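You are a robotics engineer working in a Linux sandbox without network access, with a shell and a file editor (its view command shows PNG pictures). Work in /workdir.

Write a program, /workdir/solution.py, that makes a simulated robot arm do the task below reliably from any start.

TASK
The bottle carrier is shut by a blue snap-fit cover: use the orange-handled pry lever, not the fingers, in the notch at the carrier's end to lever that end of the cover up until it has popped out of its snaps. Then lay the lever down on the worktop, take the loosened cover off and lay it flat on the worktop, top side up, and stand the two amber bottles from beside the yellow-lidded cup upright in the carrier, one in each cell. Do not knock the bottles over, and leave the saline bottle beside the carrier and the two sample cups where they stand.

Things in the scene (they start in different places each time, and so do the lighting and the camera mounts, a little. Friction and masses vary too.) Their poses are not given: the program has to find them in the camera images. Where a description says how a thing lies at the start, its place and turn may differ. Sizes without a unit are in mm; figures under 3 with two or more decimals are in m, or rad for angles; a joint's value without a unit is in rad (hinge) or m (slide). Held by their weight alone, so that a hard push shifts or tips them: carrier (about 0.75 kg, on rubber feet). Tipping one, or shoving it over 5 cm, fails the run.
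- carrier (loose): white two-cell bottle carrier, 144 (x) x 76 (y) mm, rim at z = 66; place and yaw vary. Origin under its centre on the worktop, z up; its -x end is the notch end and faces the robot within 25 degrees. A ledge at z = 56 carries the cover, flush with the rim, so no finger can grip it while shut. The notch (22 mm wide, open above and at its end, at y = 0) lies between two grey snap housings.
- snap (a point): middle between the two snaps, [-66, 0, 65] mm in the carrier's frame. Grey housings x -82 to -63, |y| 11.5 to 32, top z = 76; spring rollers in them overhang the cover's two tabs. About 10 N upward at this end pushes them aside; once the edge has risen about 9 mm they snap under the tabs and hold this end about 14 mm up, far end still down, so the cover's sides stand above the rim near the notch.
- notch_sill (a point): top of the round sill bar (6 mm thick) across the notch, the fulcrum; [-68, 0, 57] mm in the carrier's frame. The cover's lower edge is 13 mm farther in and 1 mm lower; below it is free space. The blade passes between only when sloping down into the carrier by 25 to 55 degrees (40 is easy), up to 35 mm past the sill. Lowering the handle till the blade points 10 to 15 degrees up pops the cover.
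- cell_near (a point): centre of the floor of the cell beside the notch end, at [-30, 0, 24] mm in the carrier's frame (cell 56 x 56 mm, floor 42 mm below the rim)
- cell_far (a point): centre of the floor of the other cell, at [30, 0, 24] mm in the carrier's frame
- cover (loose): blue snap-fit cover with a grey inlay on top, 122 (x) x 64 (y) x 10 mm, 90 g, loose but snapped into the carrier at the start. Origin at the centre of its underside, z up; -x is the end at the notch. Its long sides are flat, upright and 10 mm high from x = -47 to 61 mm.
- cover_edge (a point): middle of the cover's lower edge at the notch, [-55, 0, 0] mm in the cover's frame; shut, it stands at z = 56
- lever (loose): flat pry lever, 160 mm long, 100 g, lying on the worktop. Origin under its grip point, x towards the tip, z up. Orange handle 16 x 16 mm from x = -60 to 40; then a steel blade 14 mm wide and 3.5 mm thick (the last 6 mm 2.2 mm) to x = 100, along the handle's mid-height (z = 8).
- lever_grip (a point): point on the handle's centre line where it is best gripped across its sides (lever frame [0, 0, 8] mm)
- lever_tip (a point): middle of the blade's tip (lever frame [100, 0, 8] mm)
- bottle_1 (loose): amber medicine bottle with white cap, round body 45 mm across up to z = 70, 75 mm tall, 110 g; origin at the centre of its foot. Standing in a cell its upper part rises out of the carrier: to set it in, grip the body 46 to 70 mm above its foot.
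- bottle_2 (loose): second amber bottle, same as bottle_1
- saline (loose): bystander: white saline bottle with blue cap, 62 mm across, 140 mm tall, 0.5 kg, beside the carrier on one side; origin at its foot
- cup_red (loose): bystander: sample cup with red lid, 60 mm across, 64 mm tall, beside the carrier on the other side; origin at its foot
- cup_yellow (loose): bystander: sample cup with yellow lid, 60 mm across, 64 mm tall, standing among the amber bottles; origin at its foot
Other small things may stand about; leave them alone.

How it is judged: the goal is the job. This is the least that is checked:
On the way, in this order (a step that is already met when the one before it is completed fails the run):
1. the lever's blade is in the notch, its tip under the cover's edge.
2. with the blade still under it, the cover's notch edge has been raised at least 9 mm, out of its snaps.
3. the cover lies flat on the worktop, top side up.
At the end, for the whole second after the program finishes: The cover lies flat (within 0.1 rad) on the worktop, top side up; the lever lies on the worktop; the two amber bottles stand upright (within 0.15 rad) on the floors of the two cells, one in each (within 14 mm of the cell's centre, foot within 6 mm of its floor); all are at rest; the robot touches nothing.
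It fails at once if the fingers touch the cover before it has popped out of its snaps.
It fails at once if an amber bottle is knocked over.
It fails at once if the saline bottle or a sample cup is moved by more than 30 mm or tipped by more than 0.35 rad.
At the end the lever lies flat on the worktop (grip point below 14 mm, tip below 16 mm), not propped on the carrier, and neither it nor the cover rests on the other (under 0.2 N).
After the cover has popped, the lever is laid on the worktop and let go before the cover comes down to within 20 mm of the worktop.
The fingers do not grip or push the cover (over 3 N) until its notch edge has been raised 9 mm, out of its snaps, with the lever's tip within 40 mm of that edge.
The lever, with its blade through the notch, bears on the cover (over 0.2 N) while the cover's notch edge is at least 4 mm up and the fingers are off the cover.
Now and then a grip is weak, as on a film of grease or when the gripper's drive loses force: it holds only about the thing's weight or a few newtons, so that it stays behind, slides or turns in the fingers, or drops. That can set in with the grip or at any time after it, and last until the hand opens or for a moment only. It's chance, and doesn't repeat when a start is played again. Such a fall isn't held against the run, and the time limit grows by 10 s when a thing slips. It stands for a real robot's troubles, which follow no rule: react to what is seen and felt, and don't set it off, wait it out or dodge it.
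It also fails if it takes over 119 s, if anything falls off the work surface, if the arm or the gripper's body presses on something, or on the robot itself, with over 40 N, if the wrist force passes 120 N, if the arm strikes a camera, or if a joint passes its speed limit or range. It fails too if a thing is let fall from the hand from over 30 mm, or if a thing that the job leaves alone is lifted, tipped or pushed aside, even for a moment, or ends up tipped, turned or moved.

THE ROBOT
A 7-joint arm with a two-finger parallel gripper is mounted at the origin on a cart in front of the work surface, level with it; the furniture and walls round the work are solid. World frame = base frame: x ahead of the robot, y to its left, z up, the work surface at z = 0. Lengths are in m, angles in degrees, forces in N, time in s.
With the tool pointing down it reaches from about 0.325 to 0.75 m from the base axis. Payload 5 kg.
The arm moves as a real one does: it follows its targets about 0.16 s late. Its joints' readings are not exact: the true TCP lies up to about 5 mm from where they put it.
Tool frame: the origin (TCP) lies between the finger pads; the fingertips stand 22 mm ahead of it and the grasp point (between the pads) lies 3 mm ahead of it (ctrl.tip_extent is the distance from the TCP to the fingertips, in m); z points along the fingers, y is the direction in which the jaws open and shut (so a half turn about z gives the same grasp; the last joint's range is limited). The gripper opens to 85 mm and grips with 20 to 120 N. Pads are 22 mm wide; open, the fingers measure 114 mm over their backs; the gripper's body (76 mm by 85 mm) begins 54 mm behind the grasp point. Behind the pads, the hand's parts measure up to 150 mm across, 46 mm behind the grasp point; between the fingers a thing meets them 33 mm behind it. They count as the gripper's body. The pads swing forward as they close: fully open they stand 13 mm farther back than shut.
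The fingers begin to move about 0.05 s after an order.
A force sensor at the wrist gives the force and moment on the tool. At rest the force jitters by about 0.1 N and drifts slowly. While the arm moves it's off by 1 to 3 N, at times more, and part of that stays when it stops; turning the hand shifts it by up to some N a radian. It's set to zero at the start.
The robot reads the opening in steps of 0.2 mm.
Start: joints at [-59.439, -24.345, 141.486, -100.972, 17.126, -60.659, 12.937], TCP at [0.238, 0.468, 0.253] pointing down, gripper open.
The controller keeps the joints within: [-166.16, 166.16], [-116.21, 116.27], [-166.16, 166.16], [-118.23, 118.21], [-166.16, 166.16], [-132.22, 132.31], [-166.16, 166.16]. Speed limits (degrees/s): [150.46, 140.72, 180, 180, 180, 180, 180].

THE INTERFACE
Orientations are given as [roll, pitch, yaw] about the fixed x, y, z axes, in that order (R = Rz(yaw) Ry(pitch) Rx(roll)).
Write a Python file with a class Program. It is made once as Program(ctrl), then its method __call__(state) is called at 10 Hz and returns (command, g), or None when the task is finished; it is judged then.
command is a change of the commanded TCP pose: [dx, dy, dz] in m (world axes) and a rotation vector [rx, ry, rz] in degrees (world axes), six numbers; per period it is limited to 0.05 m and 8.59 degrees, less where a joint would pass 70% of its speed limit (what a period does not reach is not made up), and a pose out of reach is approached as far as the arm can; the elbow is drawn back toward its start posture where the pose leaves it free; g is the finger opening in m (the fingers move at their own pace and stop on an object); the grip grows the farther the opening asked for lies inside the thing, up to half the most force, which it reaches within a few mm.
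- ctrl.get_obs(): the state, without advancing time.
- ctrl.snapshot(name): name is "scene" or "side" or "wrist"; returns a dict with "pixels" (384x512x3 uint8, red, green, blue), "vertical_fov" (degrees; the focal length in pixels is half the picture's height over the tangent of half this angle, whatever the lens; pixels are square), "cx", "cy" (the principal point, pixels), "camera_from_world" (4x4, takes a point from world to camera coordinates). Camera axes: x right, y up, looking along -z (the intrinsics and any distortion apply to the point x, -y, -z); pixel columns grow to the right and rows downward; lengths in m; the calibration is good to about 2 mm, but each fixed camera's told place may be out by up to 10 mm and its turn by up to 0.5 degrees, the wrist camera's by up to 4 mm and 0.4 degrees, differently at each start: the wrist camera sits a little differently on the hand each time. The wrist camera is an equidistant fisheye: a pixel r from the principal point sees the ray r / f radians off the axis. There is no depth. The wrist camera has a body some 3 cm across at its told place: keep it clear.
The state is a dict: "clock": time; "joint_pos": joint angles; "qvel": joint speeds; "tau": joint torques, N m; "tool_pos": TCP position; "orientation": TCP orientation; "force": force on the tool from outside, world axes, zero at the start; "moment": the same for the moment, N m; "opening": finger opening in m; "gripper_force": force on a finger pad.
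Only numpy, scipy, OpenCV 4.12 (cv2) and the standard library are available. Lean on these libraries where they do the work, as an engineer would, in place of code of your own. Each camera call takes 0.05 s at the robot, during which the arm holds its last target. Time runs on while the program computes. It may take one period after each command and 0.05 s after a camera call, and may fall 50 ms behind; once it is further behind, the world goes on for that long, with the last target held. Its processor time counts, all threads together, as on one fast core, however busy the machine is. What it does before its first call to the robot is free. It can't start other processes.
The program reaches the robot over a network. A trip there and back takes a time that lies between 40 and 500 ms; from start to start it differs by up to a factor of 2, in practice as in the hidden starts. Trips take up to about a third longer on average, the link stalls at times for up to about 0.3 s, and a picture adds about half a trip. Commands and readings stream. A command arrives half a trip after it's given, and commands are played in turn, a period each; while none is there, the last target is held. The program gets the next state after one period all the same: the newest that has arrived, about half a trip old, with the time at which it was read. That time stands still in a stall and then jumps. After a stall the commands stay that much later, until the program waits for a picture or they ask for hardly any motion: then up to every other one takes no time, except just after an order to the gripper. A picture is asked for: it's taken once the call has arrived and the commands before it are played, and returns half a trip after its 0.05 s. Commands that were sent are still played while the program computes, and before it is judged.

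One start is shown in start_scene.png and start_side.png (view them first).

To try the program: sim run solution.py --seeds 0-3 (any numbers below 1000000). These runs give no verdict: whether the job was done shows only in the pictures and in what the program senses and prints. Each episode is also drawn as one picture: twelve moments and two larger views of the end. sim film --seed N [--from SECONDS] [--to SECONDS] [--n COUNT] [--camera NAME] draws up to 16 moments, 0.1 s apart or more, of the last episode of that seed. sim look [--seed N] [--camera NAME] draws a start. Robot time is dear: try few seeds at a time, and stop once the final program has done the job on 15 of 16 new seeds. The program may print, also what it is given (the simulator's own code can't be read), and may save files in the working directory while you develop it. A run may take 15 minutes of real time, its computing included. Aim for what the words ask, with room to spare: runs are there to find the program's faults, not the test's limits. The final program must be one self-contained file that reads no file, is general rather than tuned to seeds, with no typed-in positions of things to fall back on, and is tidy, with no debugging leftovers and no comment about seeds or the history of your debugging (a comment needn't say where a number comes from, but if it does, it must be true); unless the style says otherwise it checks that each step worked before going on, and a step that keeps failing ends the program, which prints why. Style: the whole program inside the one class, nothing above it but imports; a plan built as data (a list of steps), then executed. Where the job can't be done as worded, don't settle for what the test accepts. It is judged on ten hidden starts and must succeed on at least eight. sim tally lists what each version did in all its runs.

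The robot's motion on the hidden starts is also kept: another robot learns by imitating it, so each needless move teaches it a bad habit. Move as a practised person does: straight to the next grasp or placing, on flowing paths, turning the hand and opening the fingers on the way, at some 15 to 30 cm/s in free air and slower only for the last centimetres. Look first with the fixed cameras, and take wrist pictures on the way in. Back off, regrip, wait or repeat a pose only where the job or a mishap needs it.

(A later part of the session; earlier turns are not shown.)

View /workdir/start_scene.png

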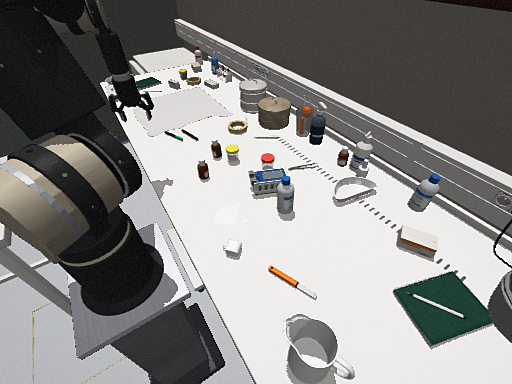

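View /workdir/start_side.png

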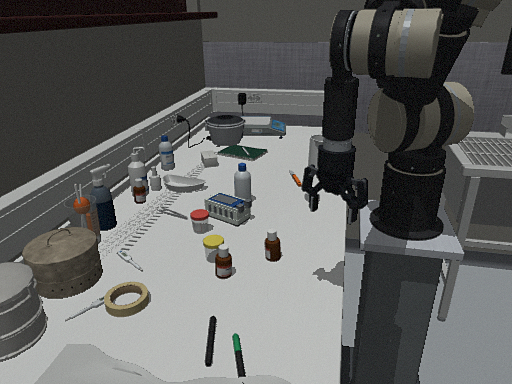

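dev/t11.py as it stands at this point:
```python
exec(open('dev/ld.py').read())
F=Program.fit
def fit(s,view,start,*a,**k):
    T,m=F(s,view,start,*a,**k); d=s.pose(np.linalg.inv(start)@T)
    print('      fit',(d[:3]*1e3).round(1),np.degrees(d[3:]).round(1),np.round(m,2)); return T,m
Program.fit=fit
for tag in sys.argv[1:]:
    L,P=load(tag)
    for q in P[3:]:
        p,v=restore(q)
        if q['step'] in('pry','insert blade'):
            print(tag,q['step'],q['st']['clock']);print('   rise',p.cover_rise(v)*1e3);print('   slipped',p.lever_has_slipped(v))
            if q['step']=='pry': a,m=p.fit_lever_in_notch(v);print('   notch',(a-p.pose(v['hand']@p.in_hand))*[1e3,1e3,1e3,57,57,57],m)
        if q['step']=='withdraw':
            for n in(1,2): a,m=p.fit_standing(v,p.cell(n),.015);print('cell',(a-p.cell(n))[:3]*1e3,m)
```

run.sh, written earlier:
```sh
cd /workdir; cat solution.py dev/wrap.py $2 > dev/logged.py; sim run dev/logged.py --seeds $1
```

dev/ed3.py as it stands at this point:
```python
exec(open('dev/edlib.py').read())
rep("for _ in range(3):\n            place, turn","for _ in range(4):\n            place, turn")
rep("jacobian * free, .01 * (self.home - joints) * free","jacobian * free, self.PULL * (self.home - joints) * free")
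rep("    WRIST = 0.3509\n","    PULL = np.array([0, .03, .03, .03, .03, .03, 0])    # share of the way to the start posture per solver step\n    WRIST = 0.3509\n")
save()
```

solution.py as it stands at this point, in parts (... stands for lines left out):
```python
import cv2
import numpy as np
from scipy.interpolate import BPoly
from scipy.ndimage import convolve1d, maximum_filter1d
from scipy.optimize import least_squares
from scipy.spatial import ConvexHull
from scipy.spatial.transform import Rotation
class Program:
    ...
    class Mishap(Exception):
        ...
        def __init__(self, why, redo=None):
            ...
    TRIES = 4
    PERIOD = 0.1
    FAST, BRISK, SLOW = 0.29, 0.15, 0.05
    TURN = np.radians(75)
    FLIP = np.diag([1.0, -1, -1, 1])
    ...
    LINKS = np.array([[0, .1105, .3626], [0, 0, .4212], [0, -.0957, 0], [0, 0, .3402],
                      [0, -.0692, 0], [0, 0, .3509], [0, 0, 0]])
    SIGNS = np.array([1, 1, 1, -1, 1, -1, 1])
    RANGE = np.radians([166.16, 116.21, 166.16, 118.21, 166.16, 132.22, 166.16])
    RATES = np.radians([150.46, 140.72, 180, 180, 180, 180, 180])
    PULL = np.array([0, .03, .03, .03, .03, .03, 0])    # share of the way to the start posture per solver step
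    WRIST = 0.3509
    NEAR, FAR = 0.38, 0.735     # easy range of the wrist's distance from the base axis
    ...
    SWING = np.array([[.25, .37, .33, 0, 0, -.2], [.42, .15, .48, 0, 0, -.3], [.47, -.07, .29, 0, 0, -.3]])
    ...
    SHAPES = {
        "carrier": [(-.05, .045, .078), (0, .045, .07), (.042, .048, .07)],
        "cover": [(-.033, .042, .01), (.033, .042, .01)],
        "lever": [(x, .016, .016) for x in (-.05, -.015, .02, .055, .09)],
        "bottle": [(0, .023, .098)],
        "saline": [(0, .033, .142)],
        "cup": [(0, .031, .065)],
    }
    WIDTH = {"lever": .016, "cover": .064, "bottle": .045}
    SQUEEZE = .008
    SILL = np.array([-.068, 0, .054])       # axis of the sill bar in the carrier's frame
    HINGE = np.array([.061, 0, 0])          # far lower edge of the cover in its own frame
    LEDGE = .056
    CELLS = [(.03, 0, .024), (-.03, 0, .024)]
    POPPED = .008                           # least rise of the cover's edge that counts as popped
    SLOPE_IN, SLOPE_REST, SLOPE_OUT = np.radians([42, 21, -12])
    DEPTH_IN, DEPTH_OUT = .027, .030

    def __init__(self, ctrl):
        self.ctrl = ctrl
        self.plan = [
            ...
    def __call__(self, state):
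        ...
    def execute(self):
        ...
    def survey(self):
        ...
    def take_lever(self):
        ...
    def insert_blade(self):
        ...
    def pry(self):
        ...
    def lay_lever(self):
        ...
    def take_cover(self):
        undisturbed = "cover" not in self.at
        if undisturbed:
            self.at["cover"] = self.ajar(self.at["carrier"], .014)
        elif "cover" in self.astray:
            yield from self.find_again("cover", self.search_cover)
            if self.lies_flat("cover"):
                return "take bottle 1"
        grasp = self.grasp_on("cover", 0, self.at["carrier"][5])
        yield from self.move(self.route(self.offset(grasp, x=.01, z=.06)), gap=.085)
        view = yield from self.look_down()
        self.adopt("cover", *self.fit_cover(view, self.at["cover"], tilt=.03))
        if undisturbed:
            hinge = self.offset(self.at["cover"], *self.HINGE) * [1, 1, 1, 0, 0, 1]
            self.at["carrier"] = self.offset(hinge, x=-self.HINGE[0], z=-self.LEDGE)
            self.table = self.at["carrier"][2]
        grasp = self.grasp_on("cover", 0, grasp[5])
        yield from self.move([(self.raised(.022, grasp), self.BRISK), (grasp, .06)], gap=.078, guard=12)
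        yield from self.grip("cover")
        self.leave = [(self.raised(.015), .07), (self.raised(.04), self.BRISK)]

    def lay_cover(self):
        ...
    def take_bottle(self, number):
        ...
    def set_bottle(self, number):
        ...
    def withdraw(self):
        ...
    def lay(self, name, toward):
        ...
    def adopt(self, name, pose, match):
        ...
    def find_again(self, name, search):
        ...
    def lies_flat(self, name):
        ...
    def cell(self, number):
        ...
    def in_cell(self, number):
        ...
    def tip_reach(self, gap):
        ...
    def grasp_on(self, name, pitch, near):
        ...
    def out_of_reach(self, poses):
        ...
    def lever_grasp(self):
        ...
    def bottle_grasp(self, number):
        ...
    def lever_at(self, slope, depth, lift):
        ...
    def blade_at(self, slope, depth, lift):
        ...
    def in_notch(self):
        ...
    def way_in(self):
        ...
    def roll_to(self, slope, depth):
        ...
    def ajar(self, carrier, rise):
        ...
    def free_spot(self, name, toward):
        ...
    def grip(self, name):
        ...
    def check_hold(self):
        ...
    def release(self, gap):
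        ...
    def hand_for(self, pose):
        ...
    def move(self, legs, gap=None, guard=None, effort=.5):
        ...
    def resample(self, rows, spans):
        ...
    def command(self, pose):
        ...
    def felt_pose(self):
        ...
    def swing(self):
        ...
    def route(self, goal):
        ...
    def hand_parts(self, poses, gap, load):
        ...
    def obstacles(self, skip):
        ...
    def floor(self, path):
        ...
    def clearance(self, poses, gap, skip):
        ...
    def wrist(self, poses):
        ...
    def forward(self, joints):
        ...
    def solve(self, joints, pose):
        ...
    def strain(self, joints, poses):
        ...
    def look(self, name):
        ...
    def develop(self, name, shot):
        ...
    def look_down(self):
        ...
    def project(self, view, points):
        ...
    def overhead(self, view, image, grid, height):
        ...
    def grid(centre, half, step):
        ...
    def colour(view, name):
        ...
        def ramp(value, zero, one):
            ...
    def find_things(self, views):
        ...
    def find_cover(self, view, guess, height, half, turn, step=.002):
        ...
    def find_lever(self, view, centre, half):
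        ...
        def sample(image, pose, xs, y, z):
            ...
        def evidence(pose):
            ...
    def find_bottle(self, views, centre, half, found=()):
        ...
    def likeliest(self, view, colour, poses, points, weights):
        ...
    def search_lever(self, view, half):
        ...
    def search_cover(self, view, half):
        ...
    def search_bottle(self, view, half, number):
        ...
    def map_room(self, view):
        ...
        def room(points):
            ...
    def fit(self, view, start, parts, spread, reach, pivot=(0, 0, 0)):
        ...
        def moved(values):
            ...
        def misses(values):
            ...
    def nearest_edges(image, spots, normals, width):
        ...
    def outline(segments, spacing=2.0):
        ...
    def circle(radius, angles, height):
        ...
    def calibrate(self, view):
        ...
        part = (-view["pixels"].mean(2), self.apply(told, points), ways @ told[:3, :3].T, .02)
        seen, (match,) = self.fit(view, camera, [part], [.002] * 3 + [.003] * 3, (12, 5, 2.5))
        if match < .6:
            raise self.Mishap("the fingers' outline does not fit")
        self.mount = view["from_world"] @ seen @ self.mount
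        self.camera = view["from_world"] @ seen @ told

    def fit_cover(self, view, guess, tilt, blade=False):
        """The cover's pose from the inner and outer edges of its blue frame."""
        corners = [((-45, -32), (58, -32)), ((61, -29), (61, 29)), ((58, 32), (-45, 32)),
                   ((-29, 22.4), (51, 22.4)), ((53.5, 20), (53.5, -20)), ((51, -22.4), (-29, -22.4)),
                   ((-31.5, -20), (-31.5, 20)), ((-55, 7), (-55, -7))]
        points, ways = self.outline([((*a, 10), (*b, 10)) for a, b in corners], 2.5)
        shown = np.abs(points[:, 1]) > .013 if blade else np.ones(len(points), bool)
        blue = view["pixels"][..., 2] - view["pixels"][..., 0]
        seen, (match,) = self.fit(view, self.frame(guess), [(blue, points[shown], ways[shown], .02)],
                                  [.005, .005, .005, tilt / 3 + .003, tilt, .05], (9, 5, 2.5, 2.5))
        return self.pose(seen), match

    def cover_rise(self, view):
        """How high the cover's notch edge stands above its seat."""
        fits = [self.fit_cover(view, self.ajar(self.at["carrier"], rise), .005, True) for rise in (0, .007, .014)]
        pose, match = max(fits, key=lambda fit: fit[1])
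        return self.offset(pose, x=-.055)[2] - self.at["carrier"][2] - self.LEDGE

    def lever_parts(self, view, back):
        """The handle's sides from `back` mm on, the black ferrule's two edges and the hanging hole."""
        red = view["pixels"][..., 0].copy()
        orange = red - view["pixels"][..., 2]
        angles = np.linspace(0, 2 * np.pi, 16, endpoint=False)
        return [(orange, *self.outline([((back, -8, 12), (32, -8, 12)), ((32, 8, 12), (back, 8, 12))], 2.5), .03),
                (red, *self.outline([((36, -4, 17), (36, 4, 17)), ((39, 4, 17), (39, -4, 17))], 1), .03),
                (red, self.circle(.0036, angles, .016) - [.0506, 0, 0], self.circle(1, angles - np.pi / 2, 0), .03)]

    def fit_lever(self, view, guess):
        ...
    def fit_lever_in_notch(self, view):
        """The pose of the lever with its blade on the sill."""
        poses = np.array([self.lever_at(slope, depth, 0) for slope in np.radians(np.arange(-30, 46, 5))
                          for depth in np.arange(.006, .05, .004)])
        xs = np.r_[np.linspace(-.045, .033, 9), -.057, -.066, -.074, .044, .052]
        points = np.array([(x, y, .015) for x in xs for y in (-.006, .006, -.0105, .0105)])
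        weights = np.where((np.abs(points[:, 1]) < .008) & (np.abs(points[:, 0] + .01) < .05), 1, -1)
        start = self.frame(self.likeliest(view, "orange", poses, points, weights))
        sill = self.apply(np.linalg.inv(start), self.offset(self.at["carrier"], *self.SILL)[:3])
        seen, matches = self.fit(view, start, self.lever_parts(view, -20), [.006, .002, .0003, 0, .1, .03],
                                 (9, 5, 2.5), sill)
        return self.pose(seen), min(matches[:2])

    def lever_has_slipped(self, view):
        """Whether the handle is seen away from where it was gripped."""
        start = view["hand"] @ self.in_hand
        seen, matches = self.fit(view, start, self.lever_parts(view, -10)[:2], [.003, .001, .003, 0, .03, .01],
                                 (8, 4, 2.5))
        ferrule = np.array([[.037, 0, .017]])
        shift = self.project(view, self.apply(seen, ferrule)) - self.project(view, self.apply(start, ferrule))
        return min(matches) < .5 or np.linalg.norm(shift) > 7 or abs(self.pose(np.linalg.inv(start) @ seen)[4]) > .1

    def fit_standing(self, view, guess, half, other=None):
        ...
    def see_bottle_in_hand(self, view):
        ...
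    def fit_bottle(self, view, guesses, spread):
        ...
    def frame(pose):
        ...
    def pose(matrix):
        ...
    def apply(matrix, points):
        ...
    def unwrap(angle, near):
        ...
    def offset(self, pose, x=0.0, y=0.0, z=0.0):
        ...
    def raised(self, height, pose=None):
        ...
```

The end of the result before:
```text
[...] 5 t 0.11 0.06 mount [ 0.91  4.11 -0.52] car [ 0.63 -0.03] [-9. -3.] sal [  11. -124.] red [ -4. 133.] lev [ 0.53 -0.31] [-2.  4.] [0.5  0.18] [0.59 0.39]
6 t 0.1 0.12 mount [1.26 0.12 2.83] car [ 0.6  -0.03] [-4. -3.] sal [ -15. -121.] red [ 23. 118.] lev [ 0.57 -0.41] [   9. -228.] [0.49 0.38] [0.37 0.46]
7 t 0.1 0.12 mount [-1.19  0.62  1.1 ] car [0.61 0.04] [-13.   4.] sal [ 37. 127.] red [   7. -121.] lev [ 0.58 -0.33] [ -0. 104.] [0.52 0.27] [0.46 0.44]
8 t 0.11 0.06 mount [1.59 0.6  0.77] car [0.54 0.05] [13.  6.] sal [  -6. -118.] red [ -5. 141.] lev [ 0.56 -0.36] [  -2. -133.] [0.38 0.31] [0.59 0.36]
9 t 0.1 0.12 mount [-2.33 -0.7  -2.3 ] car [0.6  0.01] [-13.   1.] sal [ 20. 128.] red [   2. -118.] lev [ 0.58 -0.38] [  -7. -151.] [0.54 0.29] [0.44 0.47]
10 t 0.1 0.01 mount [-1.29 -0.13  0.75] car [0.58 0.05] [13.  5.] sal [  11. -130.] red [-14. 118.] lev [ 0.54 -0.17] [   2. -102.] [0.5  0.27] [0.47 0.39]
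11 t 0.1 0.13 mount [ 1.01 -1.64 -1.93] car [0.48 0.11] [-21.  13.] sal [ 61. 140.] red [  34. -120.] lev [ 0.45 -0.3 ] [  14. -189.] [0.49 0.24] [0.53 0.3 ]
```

```bash
cd /workdir && cat > dev/ed7.py <<'EOF'
exec(open('dev/edlib.py').read())
between("    def fit_cover(","    def lever_parts(",'''    def cover_parts(self, view, blade):
        """The inner and outer edges of the cover's blue frame, less what a `blade` over it hides."""
        corners = [((-45, -32), (58, -32)), ((61, -29), (61, 29)), ((58, 32), (-45, 32)),
                   ((-29, 22.4), (51, 22.4)), ((53.5, 20), (53.5, -20)), ((51, -22.4), (-29, -22.4)),
                   ((-31.5, -20), (-31.5, 20)), ((-55, 7), (-55, -7))]
        points, ways = self.outline([((*a, 10), (*b, 10)) for a, b in corners], 2.5)
        shown = np.abs(points[:, 1]) >= .013 * blade
        return [(view["pixels"][..., 2] - view["pixels"][..., 0], points[shown], ways[shown], .02)]

    def fit_cover(self, view, guess, tilt, blade=False):
        seen, (match,) = self.fit(view, self.frame(guess), self.cover_parts(view, blade),
                                  [.005, .005, .005, tilt / 3 + .003, tilt, .05], (9, 5, 2.5, 2.5))
        return self.pose(seen), match

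    def cover_rise(self, view):
        """How high the cover's notch edge stands above its seat, with the far end still down."""
        parts, spread = self.cover_parts(view, True), [.004, .004, .0003, .003, .1, .04]
        fits = [self.fit(view, self.frame(self.ajar(self.at["carrier"], rise)), parts, spread, (12, 6, 2.5), self.HINGE)
                for rise in (0, .007, .014)]
        seen, _ = max(fits, key=lambda fit: fit[1])
        return self.apply(seen, np.array([-.055, 0, 0]))[2] - self.at["carrier"][2] - self.LEDGE

''')
between("        poses = np.array([self.lever_at(slope, depth, 0) for","    def lever_has_slipped",'''        points = np.array([(x, y, .015) for x in (.012, .022, .032, .044, .054) for y in (-.005, .005)])
        sill, parts = self.offset(self.at["carrier"], *self.SILL)[:3], self.lever_parts(view, -10)
        fits = []
        for slope in np.radians([-25, -12, 0, 11, 21, 32]):
            poses = np.array([self.lever_at(slope, depth, 0) for depth in np.arange(.004, .05, .003)])
            start = self.frame(self.likeliest(view, "orange", poses, points, np.sign(.04 - points[:, 0])))
            fits.append(self.fit(view, start, parts, [.006, .002, .0003, 0, .1, .03], (9, 5, 2.5),
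                                 self.apply(np.linalg.inv(start), sill)))
        seen, matches = max(fits, key=lambda fit: sum(fit[1]))
        return self.pose(seen), min(matches[:2])

''')
rep("POPPED = .008 ","POPPED = .010 ")
rep('''        if undisturbed:
            hinge =''','''        if undisturbed and self.at["cover"][4] < .05:
            del self.at["cover"]
            self.popped = False
            raise self.Mishap("the cover is still shut", "take lever")
        if undisturbed:
            hinge =''')
save()
EOF
python3 dev/ed7.py; python3 dev/t11.py 1f0e5 da940 c59d6 1e1b9 | grep -v fit; bash dev/run.sh 4,11
```

```text
1f0e5 insert blade 10.475
   rise 0.09479864901974777
   slipped False
1f0e5 insert blade 14.225
   rise 5.176960584236008
   slipped False
1f0e5 pry 18.6
   rise 14.904598227605211
   slipped False
   notch [ 1.96 -0.87  1.6  -0.24  1.66  0.24] 0.6
cell [ 3.73 -0.75  2.13] 0.71875
cell [-0.64  0.98 -0.01] 1.0
da940 insert blade 9.7917
   rise 0.15934150759339127
   slipped False
da940 pry 16.6667
   rise 2.3190255198551406
   slipped False
   notch [ 2.7   1.13 -6.   -0.19 -2.54  0.41] 0.65
da940 insert blade 19.0917
   rise 10.78198497997803
   slipped False
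da940 pry 25.5667
   rise 11.271942767134828
   slipped False
   notch [ 3.01  1.59 -4.93 -0.08 -3.34  0.39] 0.85
da940 insert blade 27.9917
   rise 2.051236552876819
   slipped False
da940 pry 33.3167
   rise 12.666662974725677
   slipped False
   notch [ 4.94  3.2  -7.74  0.28 -8.2   0.18] 0.7
cell [5.31 1.77 8.31] 0.8375
cell [-1.2  -0.96  0.27] 0.925
c59d6 insert blade 10.15
   rise 2.3336581709024196
   slipped False
c59d6 pry 17.45
   rise 12.55276890026768
   slipped False
   notch [ 2.18 -0.58 -7.76 -0.25 -5.22  0.23] 0.9
c59d6 insert blade 20.475
   rise 46.75629194403379
   slipped False
c59d6 insert blade 21.425
   rise 55.472274189023196
   slipped False
c59d6 insert blade 22.3583
   rise 55.442559058504514
   slipped False
c59d6 insert blade 23.4
   rise 55.242541364106465
   slipped False
1e1b9 insert blade 9.4667
   rise 1.820627214499694
   slipped False
1e1b9 pry 16.6
   rise 12.133034603392455
   slipped False
   notch [ 0.88  0.25 -4.96 -0.12 -2.74 -0.33] 0.75
cell [2.56 1.16 0.3 ] 0.79375
cell [5.64 0.26 0.08] 1.0
seed 4: stopped at 49.95 s: the force at the wrist passed 120 N (49.95 s, 0.21 s of it while the program computed)
  peaks (forces smoothed over 0.04 s; joint_speed as a share of its limit): {'wrist_N': 120.1, 'joint_speed': 0.49}
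  printed:
      0.0 survey
          fit [ 0.   2.5 -2.9] [0.  0.  0.2] [1.] z 371.7
      1.2 take lever
          fit [ 1.5 -0.1  1.9] [0.  0.  0.1] [1. 1. 1.] z 1.9
          fit [ 0.1 -0.   0.4] [0. 0. 0.] [1. 1. 1.] z 2.3
      8.4 insert blade
          fit [ 0.2  1.  -0.4] [-0.   0.   2.3] [1.] z 57.9
          fit [-1.4  0.2 -7.6] [ 0.  -0.6  0.1] [1. 1.] z 140.6
      13.6 pry
          fit [-4.   1.2  6.5] [-0.   6.1  0.5] [0.79] z 64.4
          fit [2.  1.1 2.6] [0.  2.4 0.2] [1.] z 64.0
          fit [ 1.9  1.1 -1.1] [ 0.  -1.   0.2] [1.] z 64.0
          fit [-1.6  0.2 -7.6] [ 0.  -0.8  0.1] [1. 1.] z 30.9
      18.2 lay lever
      20.8 take cover
          fit [ 0.1 -0.2 -0.8] [-0.2 -0.9  0.2] [1.] z 64.4
      25.4 lay cover
      28.3 take bottle 1
          fit [-1.9  1.1 -0.1] [0. 0. 0.] [0.55 0.31] z 1.9
    30.5 s, take bottle 1: bottle 1 is not under the hand
      30.5 take bottle 1
          fit [0. 0. 0.] [0. 0. 0.] [0. 0.] z 26.0
          fit [-0.1  1.2 -0.2] [0. 0. 0.] [1.   0.44] z 1.9
          fit [-3.9 -0.9  0. ] [0. 0. 0.] [1. 1.] z 2.1
      35.4 set bottle 1
          fit [ 4.1 -0.5  6.6] [ 0.  0. -0.] [0.15 0.88] z 99.4
          fit [ 4.4 -0.4 14.4] [ 0.  0. -0.] [0.15 0.81] z 100.2
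          fit [ 3.  -0.5 18.2] [ 0.  0. -0.] [0.2 1. ] z 96.9
          fit [-0.5 -0.4 16.7] [ 0.  0. -0.] [0.05 1.  ] z 88.5
      40.4 take bottle 2
          fit [-2.7  0.2 -0. ] [0. 0. 0.] [1. 1.] z 2.0
      45.5 set bottle 2
          fit [5.3 0.2 8. ] [-0.  0. -0.] [0.35 0.75] z 100.5
          fit [ 5.2  0.2 14.6] [-0.  0. -0.] [0.25 0.75] z 100.1
          fit [ 5.3  0.2 22. ] [-0.  0. -0.] [0.35 0.75] z 100.5
          fit [ 4.9  0.2 27.9] [-0.  0. -0.] [0.25 0.81] z 99.4
seed 11: stopped at 39.52 s: the force at the wrist passed 120 N (39.52 s, 0.24 s of it while the program computed)
  peaks (forces smoothed over 0.04 s; joint_speed as a share of its limit): {'wrist_N': 121.28, 'joint_speed': 0.49}
  printed:
      0.0 survey
          fit [ 1.  -1.7 -2. ] [-0.  -0.1 -0. ] [1.] z 373.7
      1.3 take lever
          fit [ 2.  -0.2  2.3] [ 0.   0.  -0.1] [1. 1. 1.] z 2.3
          fit [ 0.2 -0.   0.6] [ 0.  0. -0.] [1. 1. 1.] z 2.8
      9.9 insert blade
          fit [-0.1  0.3 -1.1] [ 0. -0.  0.] [1.] z 57.7
          fit [-1.3  0.1 -6.5] [-0.  -0.5  0. ] [1. 1.] z 142.6
      16.6 pry
          fit [0.9 1.6 5.7] [0.  5.4 0.2] [1.] z 63.5
          fit [0.6 1.6 2.1] [0.  1.9 0.2] [1.] z 63.5
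          fit [ 0.6  1.6 -1.6] [ 0.  -1.5  0.2] [1.] z 63.4
          fit [-2.1  0.1 -7.5] [ 0.  -0.5  0.2] [1.  0.9] z 30.7
      21.0 lay lever
      23.7 take cover
          fit [ 0.3 -0.2 -1. ] [ 0.5 -0.8  0.2] [1.] z 64.1
      28.5 lay cover
      31.3 take bottle 1
          fit [-2.5 -2.  -0.1] [0. 0. 0.] [0.95 1.  ] z 1.5
      35.6 set bottle 1
          fit [ 5.8 -0.3 10. ] [ 0.  0. -0.] [0.4  0.69] z 104.0
          fit [ 5.9 -0.3 17.1] [ 0.  0. -0.] [0.4  0.69] z 104.1
          fit [ 5.8 -0.4 24. ] [ 0.  0. -0.] [0.45 0.75] z 104.0
          fit [ 3.1 -0.6  3.4] [ 0.  0. -0.] [0.25 0.25] z 76.4
    39.1 s, set bottle 1: the hand met something
      39.1 set bottle 1
seed 4 drawn, picture: /workdir/pics/film_20_4.png
seed 11 drawn, picture: /workdir/pics/film_20_11.png
2 run
```

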